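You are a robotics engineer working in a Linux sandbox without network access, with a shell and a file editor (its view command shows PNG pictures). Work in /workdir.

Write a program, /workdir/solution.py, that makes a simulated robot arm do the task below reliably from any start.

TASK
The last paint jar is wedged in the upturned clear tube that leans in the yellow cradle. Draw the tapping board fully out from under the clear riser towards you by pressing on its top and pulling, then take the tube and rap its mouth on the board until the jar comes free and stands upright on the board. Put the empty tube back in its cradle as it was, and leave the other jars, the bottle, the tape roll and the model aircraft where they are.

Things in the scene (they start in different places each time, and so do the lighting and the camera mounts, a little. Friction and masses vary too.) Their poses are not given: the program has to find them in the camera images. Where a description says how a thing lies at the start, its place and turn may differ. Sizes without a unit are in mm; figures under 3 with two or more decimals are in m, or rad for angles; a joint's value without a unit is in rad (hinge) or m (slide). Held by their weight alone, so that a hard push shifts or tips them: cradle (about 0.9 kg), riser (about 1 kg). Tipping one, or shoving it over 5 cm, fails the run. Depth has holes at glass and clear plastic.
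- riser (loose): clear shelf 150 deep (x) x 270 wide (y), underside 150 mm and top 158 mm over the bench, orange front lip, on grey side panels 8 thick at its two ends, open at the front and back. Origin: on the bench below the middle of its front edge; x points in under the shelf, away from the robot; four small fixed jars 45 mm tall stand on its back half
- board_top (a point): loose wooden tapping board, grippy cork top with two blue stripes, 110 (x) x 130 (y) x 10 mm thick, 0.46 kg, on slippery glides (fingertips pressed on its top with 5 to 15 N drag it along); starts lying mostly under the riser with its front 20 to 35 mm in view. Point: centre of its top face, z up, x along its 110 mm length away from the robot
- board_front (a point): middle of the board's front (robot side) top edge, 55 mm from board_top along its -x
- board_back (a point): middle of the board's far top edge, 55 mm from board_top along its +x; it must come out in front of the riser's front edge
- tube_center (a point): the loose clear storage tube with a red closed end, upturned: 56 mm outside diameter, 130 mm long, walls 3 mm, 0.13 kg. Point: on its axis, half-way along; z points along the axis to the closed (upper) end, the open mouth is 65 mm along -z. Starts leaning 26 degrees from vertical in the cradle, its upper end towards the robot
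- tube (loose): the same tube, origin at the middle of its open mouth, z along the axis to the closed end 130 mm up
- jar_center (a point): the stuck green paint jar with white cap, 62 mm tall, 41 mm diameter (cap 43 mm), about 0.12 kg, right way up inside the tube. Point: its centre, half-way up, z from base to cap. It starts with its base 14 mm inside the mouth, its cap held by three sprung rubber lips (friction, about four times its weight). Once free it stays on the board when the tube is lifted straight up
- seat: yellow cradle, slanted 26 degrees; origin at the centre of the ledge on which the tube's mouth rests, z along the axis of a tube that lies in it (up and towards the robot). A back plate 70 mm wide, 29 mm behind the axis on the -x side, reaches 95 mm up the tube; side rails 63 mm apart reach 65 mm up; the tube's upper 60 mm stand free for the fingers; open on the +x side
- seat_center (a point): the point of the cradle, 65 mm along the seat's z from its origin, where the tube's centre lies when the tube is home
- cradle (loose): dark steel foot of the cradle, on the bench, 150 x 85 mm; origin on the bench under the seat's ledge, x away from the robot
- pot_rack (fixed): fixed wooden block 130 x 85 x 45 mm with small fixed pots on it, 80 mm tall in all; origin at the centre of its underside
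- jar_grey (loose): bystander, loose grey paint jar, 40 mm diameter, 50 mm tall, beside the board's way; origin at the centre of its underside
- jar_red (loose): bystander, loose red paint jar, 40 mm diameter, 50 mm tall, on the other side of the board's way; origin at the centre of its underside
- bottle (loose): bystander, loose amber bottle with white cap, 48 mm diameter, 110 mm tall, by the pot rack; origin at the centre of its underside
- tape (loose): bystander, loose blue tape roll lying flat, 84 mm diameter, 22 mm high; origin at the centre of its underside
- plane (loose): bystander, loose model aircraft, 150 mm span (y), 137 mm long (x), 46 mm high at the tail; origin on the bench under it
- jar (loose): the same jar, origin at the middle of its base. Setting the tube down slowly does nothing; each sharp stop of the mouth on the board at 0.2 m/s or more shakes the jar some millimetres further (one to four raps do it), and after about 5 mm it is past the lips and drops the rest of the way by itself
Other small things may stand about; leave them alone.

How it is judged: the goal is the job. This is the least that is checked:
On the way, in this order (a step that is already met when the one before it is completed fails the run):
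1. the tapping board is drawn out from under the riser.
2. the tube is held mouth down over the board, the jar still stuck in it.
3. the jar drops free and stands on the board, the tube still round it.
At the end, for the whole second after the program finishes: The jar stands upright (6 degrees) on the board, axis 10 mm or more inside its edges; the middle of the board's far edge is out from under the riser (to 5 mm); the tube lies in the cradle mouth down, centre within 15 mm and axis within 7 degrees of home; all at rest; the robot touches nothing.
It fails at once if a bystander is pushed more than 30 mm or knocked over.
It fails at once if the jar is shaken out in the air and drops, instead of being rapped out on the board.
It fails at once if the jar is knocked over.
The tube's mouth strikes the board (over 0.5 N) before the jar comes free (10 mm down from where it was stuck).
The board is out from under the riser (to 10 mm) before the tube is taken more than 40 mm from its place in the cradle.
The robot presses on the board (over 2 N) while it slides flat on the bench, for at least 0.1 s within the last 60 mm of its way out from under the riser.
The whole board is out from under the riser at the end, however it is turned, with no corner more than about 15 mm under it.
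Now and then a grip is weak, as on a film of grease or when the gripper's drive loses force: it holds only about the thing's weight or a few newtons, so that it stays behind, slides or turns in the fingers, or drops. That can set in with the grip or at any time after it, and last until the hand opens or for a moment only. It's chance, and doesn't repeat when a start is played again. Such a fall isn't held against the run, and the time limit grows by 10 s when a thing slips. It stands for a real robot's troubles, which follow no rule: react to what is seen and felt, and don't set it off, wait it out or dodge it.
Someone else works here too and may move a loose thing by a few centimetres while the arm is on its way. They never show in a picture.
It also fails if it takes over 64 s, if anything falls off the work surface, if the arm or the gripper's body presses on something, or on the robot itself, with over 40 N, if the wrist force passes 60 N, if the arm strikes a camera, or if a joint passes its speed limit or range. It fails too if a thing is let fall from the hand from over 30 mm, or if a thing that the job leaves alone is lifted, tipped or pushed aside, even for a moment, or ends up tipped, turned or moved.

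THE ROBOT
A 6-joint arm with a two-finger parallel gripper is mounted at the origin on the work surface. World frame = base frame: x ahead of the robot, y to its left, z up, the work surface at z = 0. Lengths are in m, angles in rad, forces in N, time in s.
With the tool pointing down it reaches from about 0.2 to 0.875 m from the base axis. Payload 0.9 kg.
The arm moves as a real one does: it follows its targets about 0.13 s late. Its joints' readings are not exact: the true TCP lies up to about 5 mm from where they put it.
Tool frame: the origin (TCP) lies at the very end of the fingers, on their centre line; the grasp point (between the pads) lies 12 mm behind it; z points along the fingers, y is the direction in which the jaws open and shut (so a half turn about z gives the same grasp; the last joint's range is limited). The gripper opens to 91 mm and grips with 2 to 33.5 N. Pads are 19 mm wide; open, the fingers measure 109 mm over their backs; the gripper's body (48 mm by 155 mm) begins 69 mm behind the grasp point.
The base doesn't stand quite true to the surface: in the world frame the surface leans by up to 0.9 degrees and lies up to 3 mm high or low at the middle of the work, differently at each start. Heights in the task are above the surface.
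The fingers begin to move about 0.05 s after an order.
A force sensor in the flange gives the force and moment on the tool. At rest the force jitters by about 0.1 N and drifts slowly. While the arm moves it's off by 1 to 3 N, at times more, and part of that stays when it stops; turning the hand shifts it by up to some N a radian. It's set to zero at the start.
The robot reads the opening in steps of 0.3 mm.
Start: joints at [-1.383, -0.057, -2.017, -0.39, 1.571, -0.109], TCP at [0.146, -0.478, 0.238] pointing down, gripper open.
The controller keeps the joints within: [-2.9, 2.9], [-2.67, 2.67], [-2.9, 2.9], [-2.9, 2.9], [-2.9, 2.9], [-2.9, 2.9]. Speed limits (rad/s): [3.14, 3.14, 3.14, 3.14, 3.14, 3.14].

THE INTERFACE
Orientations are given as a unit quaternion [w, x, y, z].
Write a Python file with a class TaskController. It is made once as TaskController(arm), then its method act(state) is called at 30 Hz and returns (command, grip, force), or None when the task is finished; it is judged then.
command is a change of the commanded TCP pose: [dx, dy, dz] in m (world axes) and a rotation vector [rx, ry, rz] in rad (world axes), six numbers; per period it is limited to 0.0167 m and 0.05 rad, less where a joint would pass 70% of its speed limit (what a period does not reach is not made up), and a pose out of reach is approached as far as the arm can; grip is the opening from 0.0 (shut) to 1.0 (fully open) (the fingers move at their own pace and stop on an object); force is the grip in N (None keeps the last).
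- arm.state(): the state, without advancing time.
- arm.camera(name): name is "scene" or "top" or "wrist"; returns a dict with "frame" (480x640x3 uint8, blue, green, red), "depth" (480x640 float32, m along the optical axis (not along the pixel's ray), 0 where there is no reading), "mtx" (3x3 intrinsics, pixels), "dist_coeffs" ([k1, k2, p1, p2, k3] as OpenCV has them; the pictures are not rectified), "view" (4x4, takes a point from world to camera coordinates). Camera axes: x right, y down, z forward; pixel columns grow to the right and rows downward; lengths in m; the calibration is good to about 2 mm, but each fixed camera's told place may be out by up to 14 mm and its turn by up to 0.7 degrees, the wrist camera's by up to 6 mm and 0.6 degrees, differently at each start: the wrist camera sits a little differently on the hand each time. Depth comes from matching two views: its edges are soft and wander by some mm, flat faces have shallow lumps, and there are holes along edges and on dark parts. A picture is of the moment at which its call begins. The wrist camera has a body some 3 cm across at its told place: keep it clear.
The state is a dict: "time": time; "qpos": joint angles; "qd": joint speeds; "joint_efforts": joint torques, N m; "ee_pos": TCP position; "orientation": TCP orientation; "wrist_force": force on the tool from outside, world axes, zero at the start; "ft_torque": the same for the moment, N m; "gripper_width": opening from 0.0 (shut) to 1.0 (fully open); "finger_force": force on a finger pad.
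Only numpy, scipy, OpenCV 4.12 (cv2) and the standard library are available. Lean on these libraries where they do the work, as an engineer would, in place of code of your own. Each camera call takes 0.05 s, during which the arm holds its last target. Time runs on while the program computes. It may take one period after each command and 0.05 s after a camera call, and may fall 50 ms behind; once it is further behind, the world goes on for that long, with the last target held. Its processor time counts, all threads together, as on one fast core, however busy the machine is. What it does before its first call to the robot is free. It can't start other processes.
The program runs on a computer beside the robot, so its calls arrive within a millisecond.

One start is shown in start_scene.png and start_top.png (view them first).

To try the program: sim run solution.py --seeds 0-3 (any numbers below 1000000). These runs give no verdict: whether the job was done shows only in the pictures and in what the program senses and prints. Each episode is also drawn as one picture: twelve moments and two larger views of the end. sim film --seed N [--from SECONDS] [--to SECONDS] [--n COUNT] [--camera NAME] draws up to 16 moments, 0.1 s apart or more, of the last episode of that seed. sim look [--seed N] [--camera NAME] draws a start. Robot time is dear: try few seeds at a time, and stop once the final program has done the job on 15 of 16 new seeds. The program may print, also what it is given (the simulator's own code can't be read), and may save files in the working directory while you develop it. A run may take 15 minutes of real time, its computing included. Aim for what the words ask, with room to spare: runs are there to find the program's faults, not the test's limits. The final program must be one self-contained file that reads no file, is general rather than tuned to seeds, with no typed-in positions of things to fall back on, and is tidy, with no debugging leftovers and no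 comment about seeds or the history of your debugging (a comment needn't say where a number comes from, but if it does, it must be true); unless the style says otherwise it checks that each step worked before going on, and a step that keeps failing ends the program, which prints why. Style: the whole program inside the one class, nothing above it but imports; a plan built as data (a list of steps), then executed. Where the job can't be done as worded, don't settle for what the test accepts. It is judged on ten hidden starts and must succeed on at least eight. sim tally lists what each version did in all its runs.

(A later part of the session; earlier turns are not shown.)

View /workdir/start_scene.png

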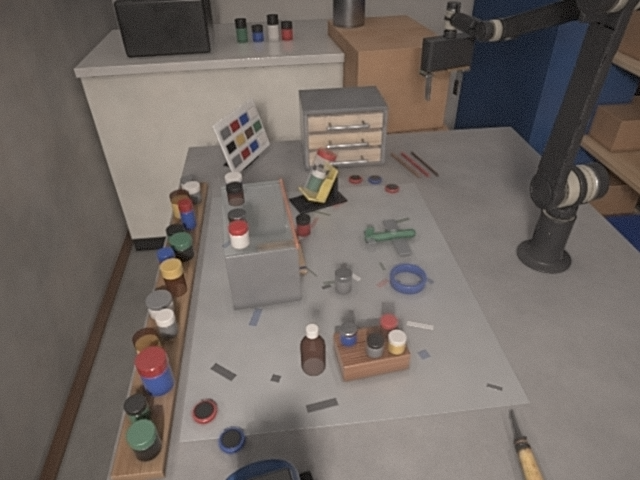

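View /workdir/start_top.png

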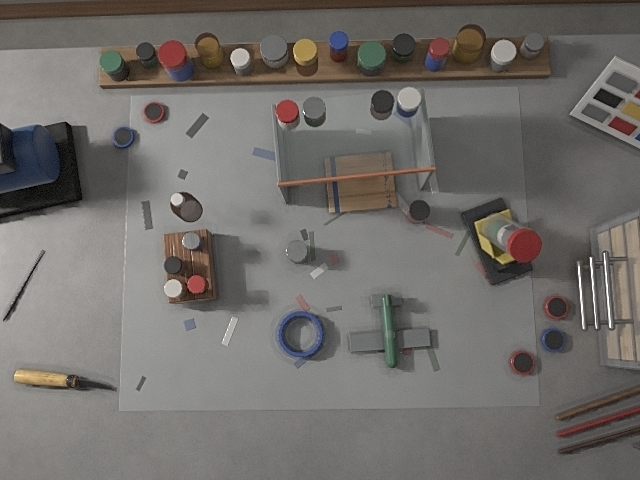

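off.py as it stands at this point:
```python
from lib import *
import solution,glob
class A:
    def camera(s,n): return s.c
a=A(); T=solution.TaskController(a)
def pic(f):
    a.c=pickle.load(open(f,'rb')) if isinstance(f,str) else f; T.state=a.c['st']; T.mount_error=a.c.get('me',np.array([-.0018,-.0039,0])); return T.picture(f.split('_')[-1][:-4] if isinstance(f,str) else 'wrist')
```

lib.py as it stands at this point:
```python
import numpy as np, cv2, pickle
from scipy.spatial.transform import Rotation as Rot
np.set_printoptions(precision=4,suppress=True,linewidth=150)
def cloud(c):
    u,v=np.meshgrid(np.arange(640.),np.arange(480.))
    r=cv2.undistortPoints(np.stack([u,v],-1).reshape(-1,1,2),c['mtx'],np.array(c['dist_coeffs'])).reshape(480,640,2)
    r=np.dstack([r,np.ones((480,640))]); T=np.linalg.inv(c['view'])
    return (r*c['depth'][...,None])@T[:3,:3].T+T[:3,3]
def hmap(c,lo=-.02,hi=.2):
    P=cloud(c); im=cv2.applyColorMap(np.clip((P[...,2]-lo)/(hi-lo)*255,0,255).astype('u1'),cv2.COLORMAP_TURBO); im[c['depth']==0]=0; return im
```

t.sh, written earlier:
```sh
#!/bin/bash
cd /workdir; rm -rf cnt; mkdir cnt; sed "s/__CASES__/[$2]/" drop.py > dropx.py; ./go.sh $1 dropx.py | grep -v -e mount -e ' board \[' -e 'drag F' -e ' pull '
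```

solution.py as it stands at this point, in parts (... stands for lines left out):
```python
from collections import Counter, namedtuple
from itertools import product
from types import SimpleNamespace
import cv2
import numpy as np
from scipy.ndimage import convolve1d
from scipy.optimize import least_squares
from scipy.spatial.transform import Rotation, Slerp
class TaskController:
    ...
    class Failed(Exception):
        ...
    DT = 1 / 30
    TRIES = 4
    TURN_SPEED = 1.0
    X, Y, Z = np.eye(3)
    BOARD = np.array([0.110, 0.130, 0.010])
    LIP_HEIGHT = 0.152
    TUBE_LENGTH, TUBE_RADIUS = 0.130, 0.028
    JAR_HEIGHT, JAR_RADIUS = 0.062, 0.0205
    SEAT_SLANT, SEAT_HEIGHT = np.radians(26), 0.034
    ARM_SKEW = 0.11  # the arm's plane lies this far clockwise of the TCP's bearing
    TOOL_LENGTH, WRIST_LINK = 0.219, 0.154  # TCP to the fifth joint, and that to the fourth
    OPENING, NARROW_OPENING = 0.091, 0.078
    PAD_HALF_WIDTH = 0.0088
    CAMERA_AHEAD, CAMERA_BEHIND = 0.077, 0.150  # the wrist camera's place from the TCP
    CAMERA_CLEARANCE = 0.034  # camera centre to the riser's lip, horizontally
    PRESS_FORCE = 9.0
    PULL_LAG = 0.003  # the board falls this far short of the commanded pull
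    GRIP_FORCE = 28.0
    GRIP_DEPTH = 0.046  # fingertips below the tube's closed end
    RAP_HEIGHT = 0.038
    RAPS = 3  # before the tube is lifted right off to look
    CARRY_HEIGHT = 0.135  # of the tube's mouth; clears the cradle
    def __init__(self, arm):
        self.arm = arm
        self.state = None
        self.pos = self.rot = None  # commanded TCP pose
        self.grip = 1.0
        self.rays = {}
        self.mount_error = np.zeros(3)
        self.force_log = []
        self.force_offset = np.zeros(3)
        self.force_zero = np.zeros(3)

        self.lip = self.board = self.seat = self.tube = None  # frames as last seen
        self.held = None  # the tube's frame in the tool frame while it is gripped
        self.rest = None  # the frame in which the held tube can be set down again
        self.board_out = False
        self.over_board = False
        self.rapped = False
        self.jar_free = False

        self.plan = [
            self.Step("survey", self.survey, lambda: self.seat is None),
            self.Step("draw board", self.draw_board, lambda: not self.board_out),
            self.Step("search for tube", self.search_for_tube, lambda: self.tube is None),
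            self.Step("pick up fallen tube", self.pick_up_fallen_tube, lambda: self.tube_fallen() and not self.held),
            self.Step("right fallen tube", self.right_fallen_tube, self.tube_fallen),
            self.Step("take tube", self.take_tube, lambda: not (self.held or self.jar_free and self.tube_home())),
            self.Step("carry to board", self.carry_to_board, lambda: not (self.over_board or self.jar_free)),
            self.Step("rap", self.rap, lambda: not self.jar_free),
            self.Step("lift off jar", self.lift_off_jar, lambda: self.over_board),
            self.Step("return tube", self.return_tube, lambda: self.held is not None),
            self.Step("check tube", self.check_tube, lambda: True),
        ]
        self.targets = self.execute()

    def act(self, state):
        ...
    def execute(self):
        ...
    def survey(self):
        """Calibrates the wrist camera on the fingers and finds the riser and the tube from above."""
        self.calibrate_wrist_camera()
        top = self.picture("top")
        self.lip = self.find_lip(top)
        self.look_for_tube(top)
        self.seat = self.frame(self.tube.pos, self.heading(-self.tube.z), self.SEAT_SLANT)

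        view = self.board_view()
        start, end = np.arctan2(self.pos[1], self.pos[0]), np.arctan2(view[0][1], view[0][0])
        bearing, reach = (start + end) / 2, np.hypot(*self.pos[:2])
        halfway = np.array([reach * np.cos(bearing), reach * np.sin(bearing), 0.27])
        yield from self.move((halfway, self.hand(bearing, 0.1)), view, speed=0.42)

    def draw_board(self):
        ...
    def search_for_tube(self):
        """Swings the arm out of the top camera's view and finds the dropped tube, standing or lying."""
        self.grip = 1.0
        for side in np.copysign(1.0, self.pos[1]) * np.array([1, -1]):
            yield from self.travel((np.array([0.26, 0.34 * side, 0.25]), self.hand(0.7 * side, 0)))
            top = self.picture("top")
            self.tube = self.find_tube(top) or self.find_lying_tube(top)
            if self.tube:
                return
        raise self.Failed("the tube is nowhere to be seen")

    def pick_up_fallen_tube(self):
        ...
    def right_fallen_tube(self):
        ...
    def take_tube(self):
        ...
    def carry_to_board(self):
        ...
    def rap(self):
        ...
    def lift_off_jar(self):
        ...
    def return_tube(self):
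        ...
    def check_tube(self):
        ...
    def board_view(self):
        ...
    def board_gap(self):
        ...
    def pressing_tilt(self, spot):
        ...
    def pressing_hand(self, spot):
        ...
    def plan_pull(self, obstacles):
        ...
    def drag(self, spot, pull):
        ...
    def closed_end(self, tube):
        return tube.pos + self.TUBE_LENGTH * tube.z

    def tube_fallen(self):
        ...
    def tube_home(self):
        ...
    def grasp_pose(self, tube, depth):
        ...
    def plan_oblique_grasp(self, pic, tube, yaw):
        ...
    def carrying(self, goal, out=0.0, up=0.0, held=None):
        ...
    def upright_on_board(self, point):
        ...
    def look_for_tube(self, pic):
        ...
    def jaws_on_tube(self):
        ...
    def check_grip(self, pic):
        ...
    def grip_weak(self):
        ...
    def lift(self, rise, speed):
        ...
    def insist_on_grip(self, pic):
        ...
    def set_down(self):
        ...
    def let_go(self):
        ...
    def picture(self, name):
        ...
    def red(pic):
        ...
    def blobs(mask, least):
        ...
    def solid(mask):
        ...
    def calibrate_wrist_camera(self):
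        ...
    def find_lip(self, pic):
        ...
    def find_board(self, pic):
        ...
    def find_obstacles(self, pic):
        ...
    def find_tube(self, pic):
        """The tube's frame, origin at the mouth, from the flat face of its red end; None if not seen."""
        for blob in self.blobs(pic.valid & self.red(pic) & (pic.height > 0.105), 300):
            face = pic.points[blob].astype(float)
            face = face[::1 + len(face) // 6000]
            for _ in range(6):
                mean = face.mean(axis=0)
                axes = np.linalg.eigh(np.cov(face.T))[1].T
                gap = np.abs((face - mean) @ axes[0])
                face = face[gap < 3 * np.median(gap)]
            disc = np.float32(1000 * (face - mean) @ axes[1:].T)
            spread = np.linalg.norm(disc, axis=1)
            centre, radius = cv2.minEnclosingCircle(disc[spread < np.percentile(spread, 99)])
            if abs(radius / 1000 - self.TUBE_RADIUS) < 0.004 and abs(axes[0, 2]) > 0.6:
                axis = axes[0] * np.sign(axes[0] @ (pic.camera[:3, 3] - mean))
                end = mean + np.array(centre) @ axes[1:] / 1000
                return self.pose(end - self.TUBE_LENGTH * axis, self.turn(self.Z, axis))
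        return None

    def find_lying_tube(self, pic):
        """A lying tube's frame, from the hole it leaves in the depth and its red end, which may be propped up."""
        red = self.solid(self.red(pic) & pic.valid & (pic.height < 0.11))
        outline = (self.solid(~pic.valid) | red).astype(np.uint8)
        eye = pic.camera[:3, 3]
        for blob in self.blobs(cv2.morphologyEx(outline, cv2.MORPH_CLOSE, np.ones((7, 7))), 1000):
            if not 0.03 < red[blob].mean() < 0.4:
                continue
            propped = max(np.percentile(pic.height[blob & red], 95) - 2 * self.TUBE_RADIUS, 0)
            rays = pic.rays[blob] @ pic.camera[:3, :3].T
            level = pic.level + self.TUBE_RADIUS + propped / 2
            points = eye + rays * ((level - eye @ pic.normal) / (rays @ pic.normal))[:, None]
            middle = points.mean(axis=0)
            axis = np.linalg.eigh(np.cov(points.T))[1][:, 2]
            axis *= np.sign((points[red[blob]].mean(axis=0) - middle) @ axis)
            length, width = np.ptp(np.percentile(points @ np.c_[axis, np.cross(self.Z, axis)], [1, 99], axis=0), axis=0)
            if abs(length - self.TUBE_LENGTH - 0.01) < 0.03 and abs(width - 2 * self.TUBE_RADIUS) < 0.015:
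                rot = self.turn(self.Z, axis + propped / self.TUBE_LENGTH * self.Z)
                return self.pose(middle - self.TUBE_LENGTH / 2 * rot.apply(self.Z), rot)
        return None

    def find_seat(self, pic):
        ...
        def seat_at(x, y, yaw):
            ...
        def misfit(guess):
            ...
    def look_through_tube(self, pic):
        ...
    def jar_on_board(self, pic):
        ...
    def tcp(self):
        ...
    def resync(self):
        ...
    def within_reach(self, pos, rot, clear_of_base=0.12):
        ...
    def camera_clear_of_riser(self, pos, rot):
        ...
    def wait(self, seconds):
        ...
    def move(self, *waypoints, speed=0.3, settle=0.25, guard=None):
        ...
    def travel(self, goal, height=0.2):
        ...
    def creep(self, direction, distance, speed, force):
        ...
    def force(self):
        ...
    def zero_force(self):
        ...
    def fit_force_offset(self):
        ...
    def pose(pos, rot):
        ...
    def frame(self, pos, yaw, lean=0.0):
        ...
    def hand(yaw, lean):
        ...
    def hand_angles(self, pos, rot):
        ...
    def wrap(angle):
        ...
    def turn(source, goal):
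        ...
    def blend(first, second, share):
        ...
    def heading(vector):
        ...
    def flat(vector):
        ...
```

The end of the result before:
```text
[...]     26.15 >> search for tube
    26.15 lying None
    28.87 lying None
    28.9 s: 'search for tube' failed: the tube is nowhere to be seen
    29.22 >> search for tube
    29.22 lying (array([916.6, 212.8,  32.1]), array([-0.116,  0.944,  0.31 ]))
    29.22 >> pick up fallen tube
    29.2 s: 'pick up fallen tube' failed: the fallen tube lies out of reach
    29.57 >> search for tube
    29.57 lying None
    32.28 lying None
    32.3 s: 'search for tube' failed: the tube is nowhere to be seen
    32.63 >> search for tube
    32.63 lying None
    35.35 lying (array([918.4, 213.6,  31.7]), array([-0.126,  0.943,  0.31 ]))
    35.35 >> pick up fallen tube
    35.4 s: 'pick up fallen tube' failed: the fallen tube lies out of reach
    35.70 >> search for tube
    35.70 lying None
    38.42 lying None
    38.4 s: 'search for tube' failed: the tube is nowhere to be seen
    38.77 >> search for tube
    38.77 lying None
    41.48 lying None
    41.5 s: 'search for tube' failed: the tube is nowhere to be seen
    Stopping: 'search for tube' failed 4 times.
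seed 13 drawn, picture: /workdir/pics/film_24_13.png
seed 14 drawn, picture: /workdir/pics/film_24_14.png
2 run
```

```bash
cd /workdir; python3 -c "
from off import *
log=pickle.load(open('d/46834/log.pk','rb'))
for l in log[::4]:
    if 27<l['time']<41.5: print(round(l['time'],2),l['qpos'].round(2),(l['ee_pos']*1000).round(0),l['F'].round(1),round(l['gripper_width']*91,1),round(l['finger_force'],1))
c=pickle.load(open(f'd/71627/25.80_top.pkl','rb')); cv2.imwrite('m.png',np.hstack([c['frame'],hmap(c)]))"; sim film --seed 13 --from 28 --to 43 --n 16
```

View /workdir/m.png

View /workdir/pics/film_24_13.png

```text
27.1 [-0.21 -0.06 -2.32 -0.55  1.99 -1.88] [429.  58. 139.] [0.4 2.1 0.7] 78.2 0.0
27.23 [-0.27 -0.01 -2.33 -0.55  2.08 -1.97] [428.  50. 120.] [ 0.3  0.4 -0.1] 78.2 0.0
27.37 [-0.29  0.02 -2.33 -0.54  2.12 -2.  ] [427.  47. 113.] [ 0.   2.1 -0.1] 78.2 0.0
27.5 [-0.29  0.02 -2.33 -0.54  2.12 -2.01] [427.  48. 112.] [0.5 2.4 0.2] 78.2 0.0
27.63 [-0.29  0.02 -2.33 -0.54  2.13 -2.01] [427.  48. 112.] [-0.   0.1 -0. ] 78.2 0.0
27.77 [-0.29  0.02 -2.33 -0.54  2.13 -2.01] [426.  49. 111.] [ 0.   0.3 -0.1] 78.2 0.0
27.9 [-0.29  0.03 -2.34 -0.56  2.13 -2.01] [426.  49. 107.] [-0.2  0.6  0.4] 78.2 0.0
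28.03 [-0.29  0.06 -2.35 -0.6   2.13 -2.01] [426.  49.  96.] [ 0.   0.8 -0.4] 78.2 0.0
28.17 [-0.29  0.1  -2.36 -0.64  2.13 -2.01] [426.  49.  83.] [-1.  -0.4 -0.4] 78.2 0.0
28.3 [-0.29  0.13 -2.37 -0.69  2.13 -2.01] [426.  49.  70.] [-0.2 -0.9 -0.3] 78.2 0.0
28.43 [-0.29  0.17 -2.38 -0.73  2.13 -2.01] [425.  49.  56.] [-0.4 -0.6 -0.5] 78.2 0.0
28.57 [-0.29  0.2  -2.39 -0.77  2.13 -2.01] [425.  49.  45.] [-0.4  1.   0.4] 78.2 0.0
28.7 [-0.29  0.22 -2.39 -0.79  2.13 -2.01] [425.  49.  41.] [ 0.4 -0.6 -0.3] 78.2 0.0
28.83 [-0.29  0.22 -2.39 -0.79  2.13 -2.01] [425.  49.  41.] [ 0.1 -0.5 -0.3] 78.2 0.0
28.97 [-0.29  0.22 -2.39 -0.79  2.13 -2.01] [426.  49.  41.] [ 0.4 -0.5 -0.4] 78.2 0.0
29.1 [-0.29  0.22 -2.39 -0.79  2.13 -2.01] [426.  49.  41.] [ 0.5 -0.8 -0.5] 66.7 0.0
29.23 [-0.29  0.22 -2.39 -0.79  2.13 -2.01] [425.  49.  41.] [ 0.2 -0.3 -0.3] 56.2 28.0
29.37 [-0.29  0.22 -2.39 -0.79  2.13 -2.01] [425.  49.  41.] [ 0.4 -0.5 -1. ] 56.2 21.0
29.5 [-0.29  0.22 -2.39 -0.79  2.13 -2.01] [425.  49.  41.] [ 0.1 -0.5 -0.8] 57.5 0.0
29.63 [-0.29  0.22 -2.39 -0.79  2.13 -2.01] [425.  49.  41.] [ 0.4 -0.4 -0.8] 73.1 0.0
29.77 [-0.29  0.22 -2.39 -0.79  2.13 -2.01] [425.  49.  41.] [ 0.3 -0.  -0.8] 89.0 0.0
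29.9 [-0.29  0.22 -2.39 -0.79  2.13 -2.01] [425.  49.  41.] [0. 0. 0.] 91.0 0.0
30.03 [-0.29  0.22 -2.39 -0.79  2.13 -2.01] [425.  49.  41.] [ 0.2 -0.1  0.1] 91.0 0.0
30.17 [-0.3   0.19 -2.39 -0.76  2.13 -2.01] [423.  49.  48.] [-1.1  0.2 -1.7] 91.0 0.0
30.3 [-0.3   0.12 -2.37 -0.67  2.13 -2.01] [424.  48.  74.] [-0.4 -0.1  0.2] 91.0 0.0
30.43 [-0.29  0.05 -2.35 -0.58  2.13 -2.01] [425.  49. 100.] [-0.  -0.1  0.3] 91.0 0.0
30.57 [-0.29  0.03 -2.34 -0.55  2.13 -2.01] [425.  49. 108.] [-0.3  0.1  0.2] 91.0 0.0
30.7 [-0.29  0.02 -2.34 -0.54  2.13 -2.01] [425.  49. 109.] [-0.7 -0.1  0.1] 91.0 0.0
30.83 [-0.29  0.02 -2.34 -0.54  2.13 -2.01] [425.  49. 110.] [-0.5 -0.2 -0.1] 91.0 0.0
30.97 [-0.29  0.02 -2.34 -0.54  2.13 -2.01] [425.  49. 110.] [-0.6  0.  -0.2] 91.0 0.0
31.1 [-0.29  0.02 -2.33 -0.54  2.13 -2.01] [425.  49. 110.] [-0.1  0.4  0.2] 91.0 0.0
31.23 [-0.29  0.02 -2.33 -0.54  2.12 -2.01] [425.  48. 111.] [-0.2 -0.1 -0.7] 91.0 0.0
31.37 [-0.27 -0.01 -2.33 -0.54  2.09 -1.97] [425.  49. 118.] [-0.3  0.8 -0.4] 91.0 0.0
31.5 [-0.22 -0.07 -2.33 -0.54  2.   -1.89] [425.  53. 138.] [-0.3  0.  -1.2] 91.0 0.0
31.63 [-0.15 -0.13 -2.3  -0.53  1.88 -1.8 ] [425.  59. 161.] [ 0.5 -2.2 -0.5] 91.0 0.0
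31.77 [-0.07 -0.18 -2.27 -0.49  1.76 -1.72] [424.  65. 185.] [ 1.6 -1.3 -1.1] 91.0 0.0
31.9 [ 0.   -0.21 -2.23 -0.45  1.64 -1.65] [424.  71. 207.] [-1.8 -1.5 -0.2] 91.0 0.0
32.03 [ 0.04 -0.22 -2.21 -0.42  1.59 -1.61] [424.  75. 218.] [ 0.1 -1.1 -0.1] 91.0 0.0
32.17 [ 0.04 -0.22 -2.21 -0.42  1.58 -1.6 ] [423.  74. 219.] [ 0.1 -1.6 -0.2] 91.0 0.0
32.3 [ 0.04 -0.22 -2.21 -0.41  1.57 -1.6 ] [423.  74. 219.] [0. 0. 0.] 91.0 0.0
32.48 [ 0.04 -0.22 -2.21 -0.41  1.57 -1.6 ] [423.  73. 219.] [ 0.1  0.  -0.2] 83.9 0.0
32.62 [ 0.03 -0.22 -2.22 -0.43  1.6  -1.62] [425.  73. 216.] [0.1 0.2 0.9] 78.5 0.0
32.75 [-0.03 -0.2  -2.25 -0.47  1.69 -1.68] [425.  68. 199.] [-0.9 -0.5  0.5] 78.2 0.0
32.88 [-0.1  -0.16 -2.28 -0.51  1.81 -1.76] [426.  63. 176.] [0.2 0.8 1.6] 78.2 0.0
33.02 [-0.18 -0.1  -2.31 -0.53  1.93 -1.85] [427.  57. 151.] [-0.6  1.6  1.7] 78.2 0.0
33.15 [-0.25 -0.03 -2.32 -0.54  2.04 -1.94] [427.  51. 128.] [-0.6  0.5 -0.4] 78.2 0.0
33.28 [-0.28  0.01 -2.33 -0.54  2.1  -1.99] [428.  47. 115.] [-1.9  2.   0.3] 78.2 0.0
33.42 [-0.29  0.03 -2.33 -0.54  2.12 -2.01] [428.  48. 112.] [-1.   1.1 -0.4] 78.2 0.0
33.55 [-0.29  0.03 -2.33 -0.54  2.12 -2.01] [428.  48. 111.] [-0.8  1.1 -0.1] 78.2 0.0
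33.68 [-0.29  0.03 -2.33 -0.54  2.12 -2.01] [427.  49. 111.] [ 0.3  0.6 -0.2] 78.2 0.0
33.82 [-0.29  0.03 -2.33 -0.54  2.13 -2.01] [427.  50. 109.] [0.1 0.6 1.8] 78.2 0.0
33.95 [-0.29  0.05 -2.34 -0.57  2.13 -2.01] [427.  50. 101.] [0.4 0.6 1.2] 78.2 0.0
34.08 [-0.29  0.08 -2.35 -0.61  2.13 -2.01] [427.  50.  89.] [0.6 0.4 0.1] 78.2 0.0
34.22 [-0.29  0.12 -2.36 -0.66  2.13 -2.01] [427.  50.  75.] [ 0.5  0.1 -0.4] 78.2 0.0
34.35 [-0.29  0.16 -2.37 -0.71  2.13 -2.01] [427.  50.  62.] [-0.5  1.   0.4] 78.2 0.0
34.48 [-0.29  0.2  -2.38 -0.75  2.13 -2.01] [427.  50.  49.] [ 0.3 -0.7  0.7] 78.2 0.0
34.62 [-0.29  0.22 -2.38 -0.78  2.13 -2.01] [427.  50.  42.] [0.4 0.3 0.6] 78.2 0.0
34.75 [-0.29  0.22 -2.38 -0.79  2.13 -2.01] [427.  49.  41.] [-0.1  0.9  0.4] 78.2 0.0
34.88 [-0.29  0.22 -2.38 -0.79  2.13 -2.01] [427.  49.  40.] [0.5 0.9 0.2] 78.2 0.0
35.02 [-0.29  0.22 -2.38 -0.79  2.13 -2.01] [427.  49.  40.] [0.4 1.2 0.5] 74.8 0.0
35.15 [-0.29  0.22 -2.38 -0.79  2.13 -2.01] [427.  49.  40.] [-0.   0.6 -0.3] 57.2 1.7
35.28 [-0.29  0.22 -2.38 -0.79  2.13 -2.01] [427.  49.  40.] [0.4 0.9 0.3] 56.2 28.0
35.42 [-0.29  0.22 -2.38 -0.79  2.13 -2.01] [427.  49.  40.] [0. 0. 0.] 56.2 28.0
35.55 [-0.29  0.22 -2.38 -0.79  2.13 -2.01] [427.  49.  40.] [ 0.3  0.2 -0.4] 56.2 28.0
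35.68 [-0.29  0.2  -2.38 -0.75  2.13 -2.01] [425.  49.  48.] [-1.7 -0.1 -2.6] 56.2 28.0
35.82 [-0.29  0.11 -2.36 -0.64  2.13 -2.01] [425.  49.  78.] [-0.5 -0.2 -1.5] 56.2 28.0
35.95 [-0.29  0.01 -2.32 -0.5   2.13 -2.01] [426.  48. 120.] [-0.7 -0.6 -2.3] 56.2 28.0
36.08 [-0.29 -0.08 -2.26 -0.35  2.13 -2.01] [427.  49. 164.] [ 1.5  0.4 -1.4] 56.2 28.0
36.22 [-0.29 -0.15 -2.19 -0.22  2.13 -2.01] [427.  49. 206.] [-0.6 -2.3 -1.1] 56.2 28.0
36.35 [-0.28 -0.21 -2.16 -0.17  2.12 -1.95] [427.  53. 237.] [-0.7 -0.6 -1.6] 56.2 28.0
36.48 [-0.23 -0.26 -2.19 -0.25  2.08 -1.78] [424.  67. 247.] [ 0.3 -0.2 -1.8] 56.2 28.0
36.62 [-0.16 -0.3  -2.24 -0.35  2.01 -1.57] [420.  84. 248.] [ 0.1 -0.8 -0.7] 56.2 28.0
36.75 [-0.07 -0.32 -2.27 -0.44  1.93 -1.37] [417. 102. 248.] [-1.  -1.1 -1.2] 56.2 28.0
36.88 [ 0.01 -0.32 -2.27 -0.47  1.85 -1.17] [413. 120. 247.] [ 0.1 -1.2 -3. ] 56.2 28.0
37.02 [ 0.1  -0.31 -2.26 -0.48  1.76 -0.97] [409. 137. 247.] [-1.9 -1.4 -1.7] 56.2 28.0
37.15 [ 0.18 -0.29 -2.23 -0.46  1.68 -0.79] [406. 154. 247.] [ 0.3 -1.1 -2. ] 56.2 28.0
37.28 [ 0.25 -0.26 -2.18 -0.4   1.62 -0.61] [403. 172. 247.] [-0.7 -0.3 -0.2] 56.2 28.0
37.42 [ 0.31 -0.22 -2.12 -0.32  1.58 -0.44] [400. 189. 247.] [-0.3 -1.6 -1.5] 56.2 28.0
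37.55 [ 0.36 -0.17 -2.06 -0.24  1.56 -0.28] [396. 206. 247.] [-0.8 -0.5 -1.6] 56.2 28.0
37.68 [ 0.4  -0.12 -1.99 -0.15  1.57 -0.13] [393. 224. 247.] [-0.3 -1.  -1.3] 56.2 28.0
37.82 [ 0.43 -0.06 -1.92 -0.06  1.59  0.  ] [390. 242. 248.] [-1.1 -0.8 -0. ] 56.2 28.0
37.95 [ 0.44 -0.01 -1.85  0.02  1.62  0.13] [387. 257. 246.] [-1.8  0.1 -0. ] 56.2 28.0
38.08 [ 0.45  0.03 -1.82  0.06  1.65  0.2 ] [385. 268. 239.] [-2.1 -0.  -0.1] 56.2 28.0
38.22 [ 0.46  0.04 -1.82  0.06  1.65  0.22] [384. 271. 234.] [-1.1 -0.2 -0.8] 56.2 28.0
38.35 [ 0.46  0.04 -1.82  0.05  1.65  0.22] [385. 272. 234.] [-1.1 -0.3 -0.7] 56.2 28.0
38.48 [ 0.46  0.04 -1.82  0.05  1.65  0.22] [385. 272. 234.] [0.4 0.7 0.6] 56.2 28.0
38.62 [ 0.46  0.05 -1.82  0.05  1.65  0.22] [385. 272. 233.] [-0.1  0.9  1.2] 56.2 28.0
38.75 [ 0.46  0.06 -1.83  0.03  1.65  0.22] [388. 274. 228.] [0.2 0.7 3.1] 56.2 28.0
38.88 [ 0.46  0.08 -1.85 -0.    1.65  0.22] [390. 274. 213.] [0.3 0.4 1.6] 56.2 28.0
39.02 [ 0.46  0.1  -1.86 -0.04  1.65  0.22] [394. 275. 197.] [1.  0.6 1.3] 56.2 28.0
39.15 [ 0.46  0.13 -1.88 -0.08  1.65  0.22] [398. 276. 182.] [-1.   0.7  0.4] 56.2 28.0
39.28 [ 0.45  0.16 -1.88 -0.11  1.65  0.21] [404. 277. 167.] [0.  1.2 0.6] 56.2 28.0
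39.42 [ 0.45  0.19 -1.89 -0.15  1.65  0.21] [410. 278. 152.] [-0.2  1.2  0.5] 56.2 28.0
39.55 [ 0.45  0.22 -1.89 -0.19  1.65  0.21] [416. 279. 138.] [-0.1  0.4  0.6] 56.2 28.0
39.68 [ 0.45  0.24 -1.89 -0.21  1.65  0.21] [420. 280. 127.] [-0.6  1.3  0.5] 56.2 28.0
39.82 [ 0.45  0.25 -1.89 -0.22  1.65  0.21] [421. 280. 124.] [-0.3  1.   1.1] 56.2 28.0
39.95 [ 0.45  0.25 -1.89 -0.22  1.65  0.21] [421. 280. 124.] [-0.1  1.1  0.7] 56.2 28.0
40.08 [ 0.45  0.25 -1.89 -0.22  1.65  0.21] [421. 280. 124.] [-0.1  1.   0.8] 56.8 1.8
40.22 [ 0.45  0.25 -1.89 -0.22  1.65  0.21] [422. 280. 124.] [-0.3  1.4  2.2] 72.4 0.0
40.35 [ 0.45  0.25 -1.89 -0.22  1.65  0.21] [422. 280. 124.] [-0.   1.1  2.3] 88.6 0.0
40.48 [ 0.45  0.25 -1.89 -0.22  1.65  0.21] [422. 280. 124.] [0. 0. 0.] 91.0 0.0
40.62 [ 0.45  0.25 -1.89 -0.22  1.65  0.21] [421. 280. 124.] [ 0.1 -0.   0. ] 91.0 0.0
40.75 [ 0.45  0.24 -1.88 -0.19  1.65  0.21] [420. 280. 130.] [-0.  -0.1 -2.5] 91.0 0.0
40.88 [ 0.45  0.21 -1.85 -0.12  1.65  0.21] [421. 280. 158.] [ 1.3 -0.1  0.4] 91.0 0.0
41.02 [ 0.45  0.17 -1.8  -0.04  1.65  0.21] [422. 281. 192.] [ 1.4  0.  -0.4] 91.0 0.0
41.15 [ 0.45  0.15 -1.77  0.    1.65  0.21] [422. 281. 210.] [ 0.5  0.5 -0.2] 91.0 0.0
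41.28 [ 0.45  0.15 -1.76  0.01  1.65  0.21] [421. 280. 213.] [-0.   0.2 -0.8] 91.0 0.0
41.42 [ 0.45  0.15 -1.76  0.01  1.65  0.21] [421. 280. 213.] [0. 0. 0.] 91.0 0.0
picture: /workdir/pics/part_2_13.png
```

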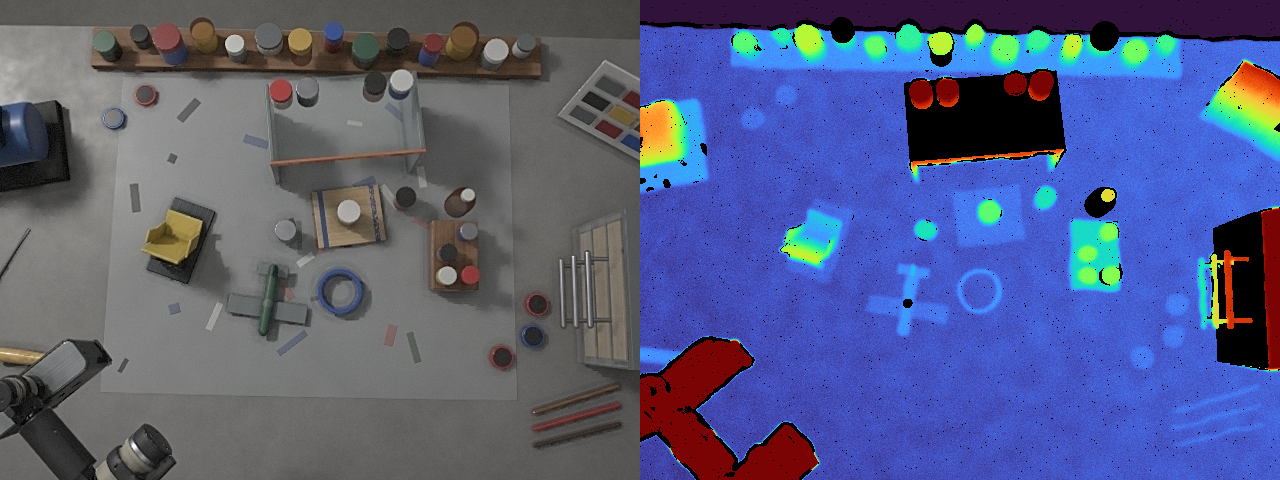

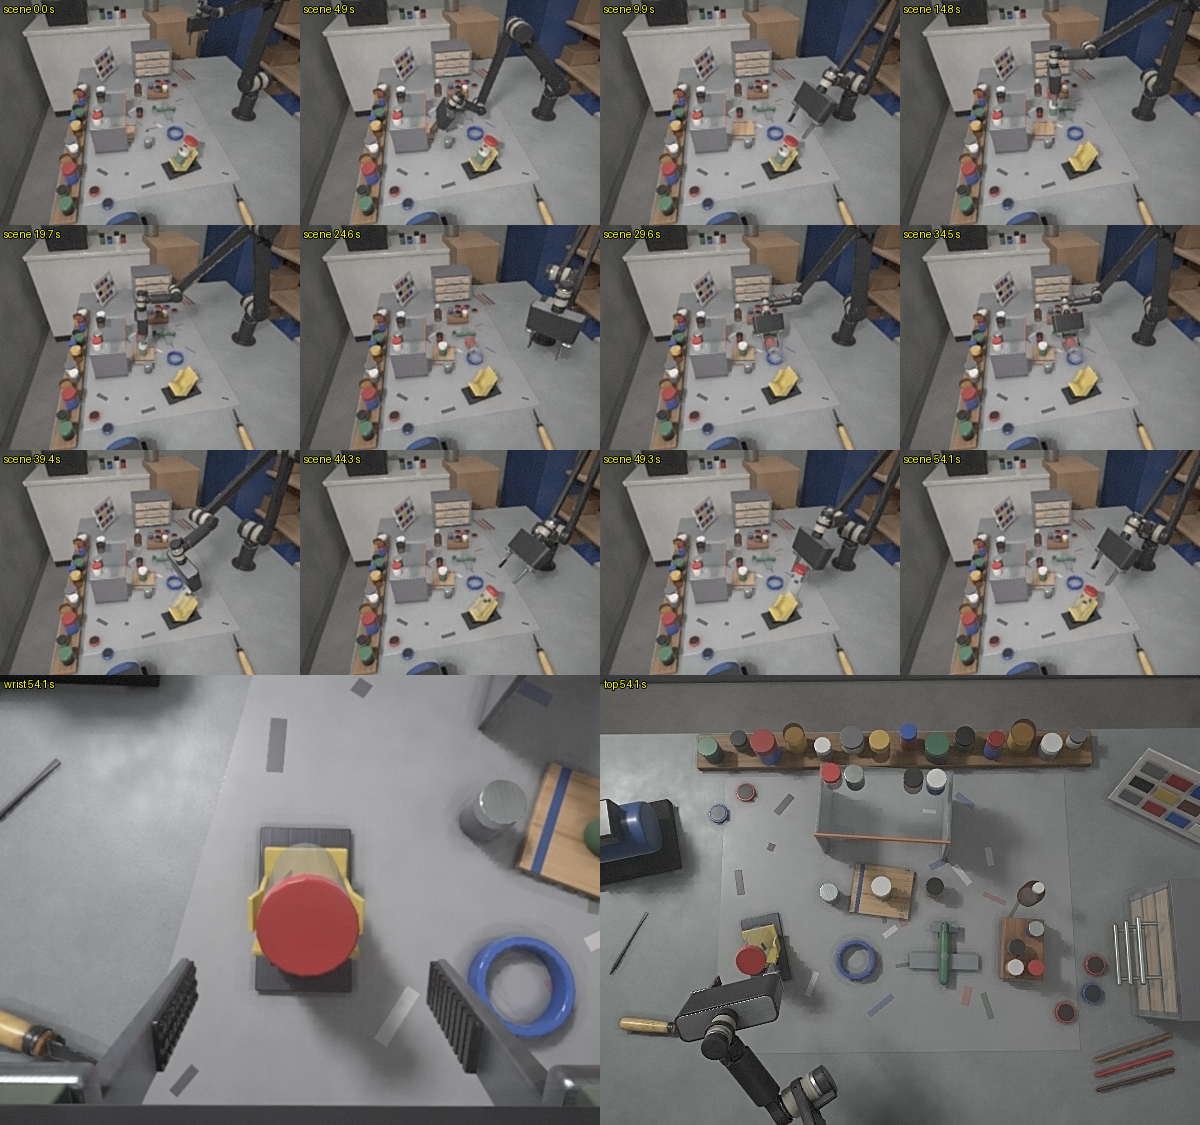

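View /workdir/pics/film_24_14.png

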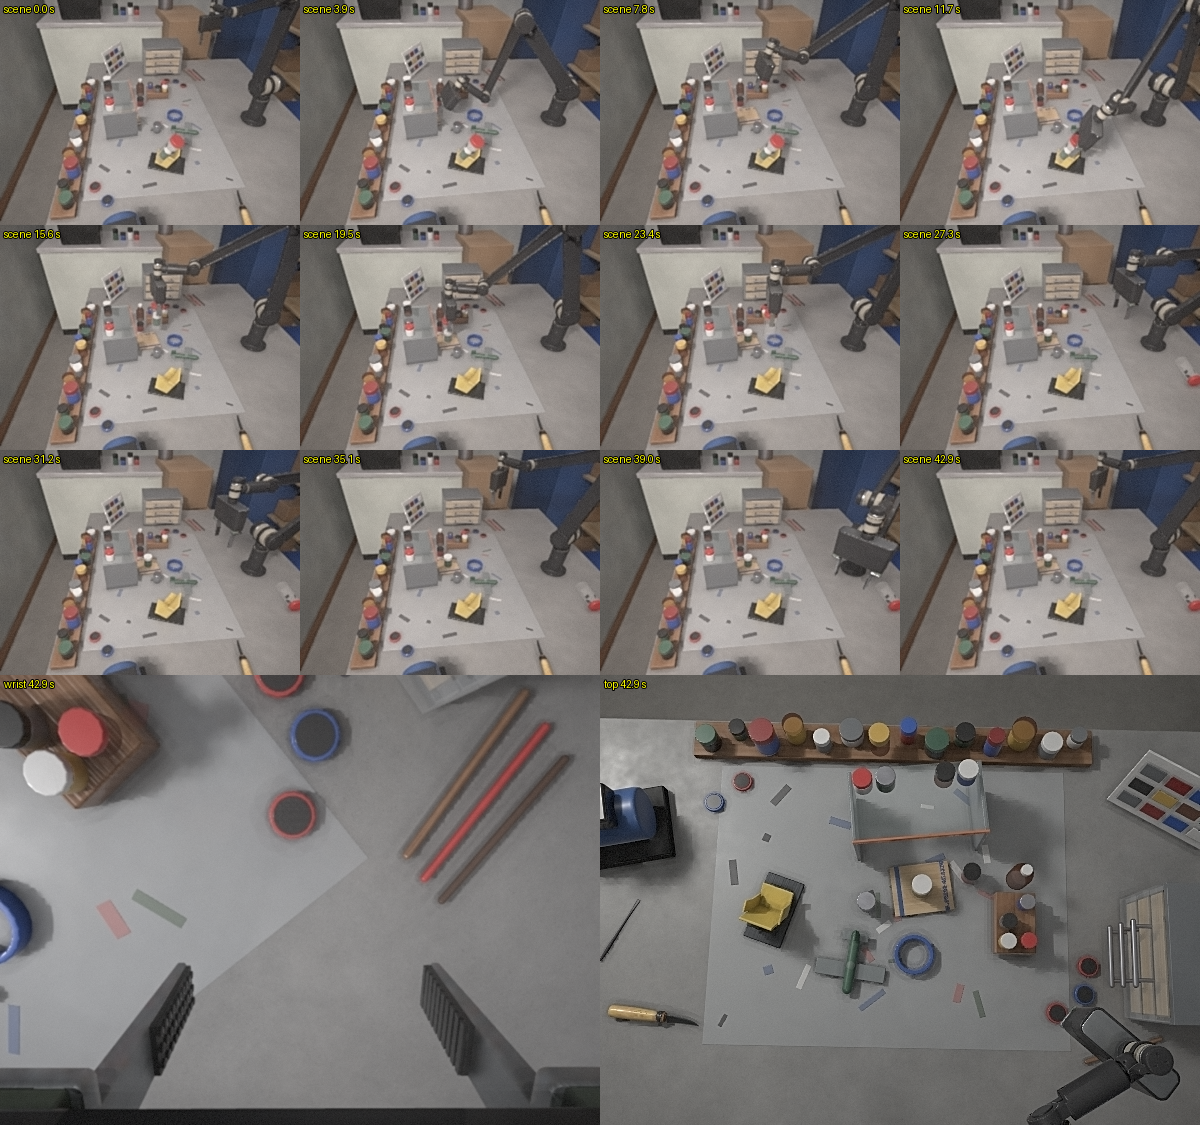

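```bash
cd /workdir; cat > edit6.py <<'E'
exec(open('ed.py').read())
rep('''            top = self.picture("top")
            self.tube = self.find_tube(top) or self.find_lying_tube(top)
            if self.tube:
                return
''','''            for name in ("top", "scene"):
                pic = self.picture(name)
                self.tube = self.find_tube(pic) or self.find_lying_tube(pic)
                if self.tube:
                    return
''')
rep("out of the top camera's view and finds","out of the fixed cameras' view and finds")
rep('''            if abs(length - self.TUBE_LENGTH - 0.01) < 0.03 and abs(width - 2 * self.TUBE_RADIUS) < 0.015:
''','''            smear = 2 * self.TUBE_RADIUS * np.linalg.norm((middle - eye)[:2]) / (eye - middle)[2]
            if (-0.02 < length - self.TUBE_LENGTH < 0.02 + smear
                    and -0.012 < width - 2 * self.TUBE_RADIUS < 0.012 + smear / 2
                    and np.hypot(*middle[:2]) < self.WORK_RADIUS):
''')
rep('''            if abs(radius / 1000 - self.TUBE_RADIUS) < 0.004 and abs(axes[0, 2]) > 0.6:
''','''            if (abs(radius / 1000 - self.TUBE_RADIUS) < 0.004 and abs(axes[0, 2]) > 0.6
                    and np.hypot(*mean[:2]) < self.WORK_RADIUS):
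''')
rep("    ARM_SKEW","    WORK_RADIUS = 0.8\n    ARM_SKEW")
save()
E
python3 edit6.py; python3 -c "
from lib import *
import glob
out=[]
for d in ('71721','72194','46834','71627'):
  f=sorted(glob.glob(f'd/{d}/*top.pkl')); a,b=[pickle.load(open(x,'rb'))['frame'] for x in (f[0],f[-1])]
  g=[cv2.cvtColor(x,cv2.COLOR_BGR2GRAY) for x in (a,b)]; out.append(cv2.resize(np.dstack([g[0],g[0],g[1]])[40:400,80:580],None,fx=1.7,fy=1.7))
cv2.imwrite('m.png',np.vstack([np.hstack(out[:2]),np.hstack(out[2:])]))"; ./t.sh 14 "('return tube',0.9,0.3)" | tail -22
```

View /workdir/m.png

```text
    50.6 s: 'search for tube' failed: the tube is nowhere to be seen
    51.00 >> search for tube
    51.00 lying None
    51.00 lying None
    53.77 lying None
    53.77 lying None
    53.8 s: 'search for tube' failed: the tube is nowhere to be seen
    54.17 >> search for tube
    54.17 lying None
    54.17 lying None
    56.93 lying None
    56.93 lying None
    56.9 s: 'search for tube' failed: the tube is nowhere to be seen
    57.33 >> search for tube
    57.33 lying None
    57.33 lying None
    60.10 lying None
    60.10 lying None
    60.1 s: 'search for tube' failed: the tube is nowhere to be seen
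    Stopping: 'search for tube' failed 4 times.
seed 14 drawn, picture: /workdir/pics/film_25_14.png
1 run
```

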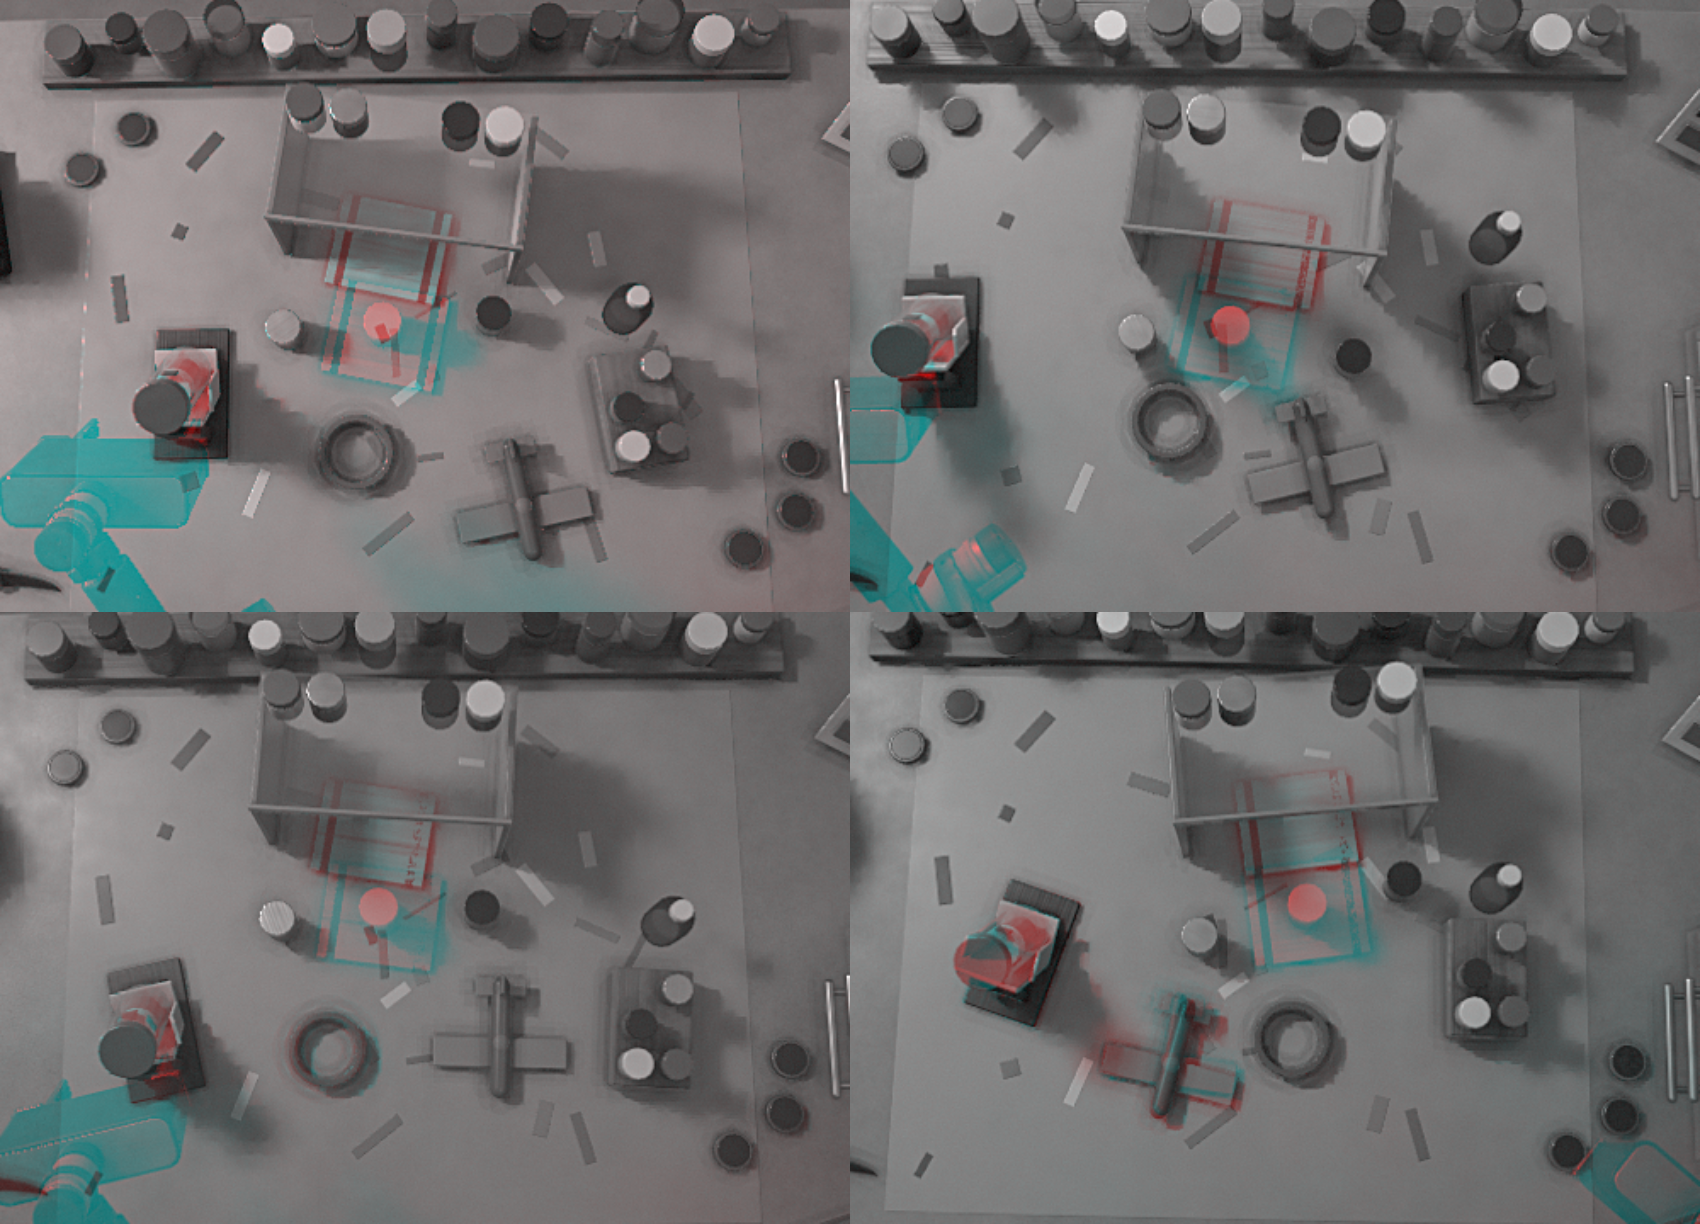

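```bash
cd /workdir; ls d/71627 | awk -F_ '$1>23' | tr '\n' ' '
```

View /workdir/pics/film_25_14.png

```text
25.80_scene.pkl 25.80_top.pkl 26.15_top.pkl 28.57_wrist.pkl 28.87_top.pkl 29.22_top.pkl 29.57_top.pkl 32.28_top.pkl 32.63_top.pkl 35.28_scene.pkl 35.28_top.pkl 35.35_top.pkl 35.70_top.pkl 38.42_top.pkl 38.77_top.pkl 39.65_wrist.pkl 41.48_top.pkl 47.83_scene.pkl 47.83_top.pkl 50.60_scene.pkl 50.60_top.pkl 51.00_scene.pkl 51.00_top.pkl 53.77_scene.pkl 53.77_top.pkl 54.17_scene.pkl 54.17_top.pkl 56.93_scene.pkl 56.93_top.pkl 57.33_scene.pkl 57.33_top.pkl 60.10_scene.pkl 60.10_top.pkl log.pk
```

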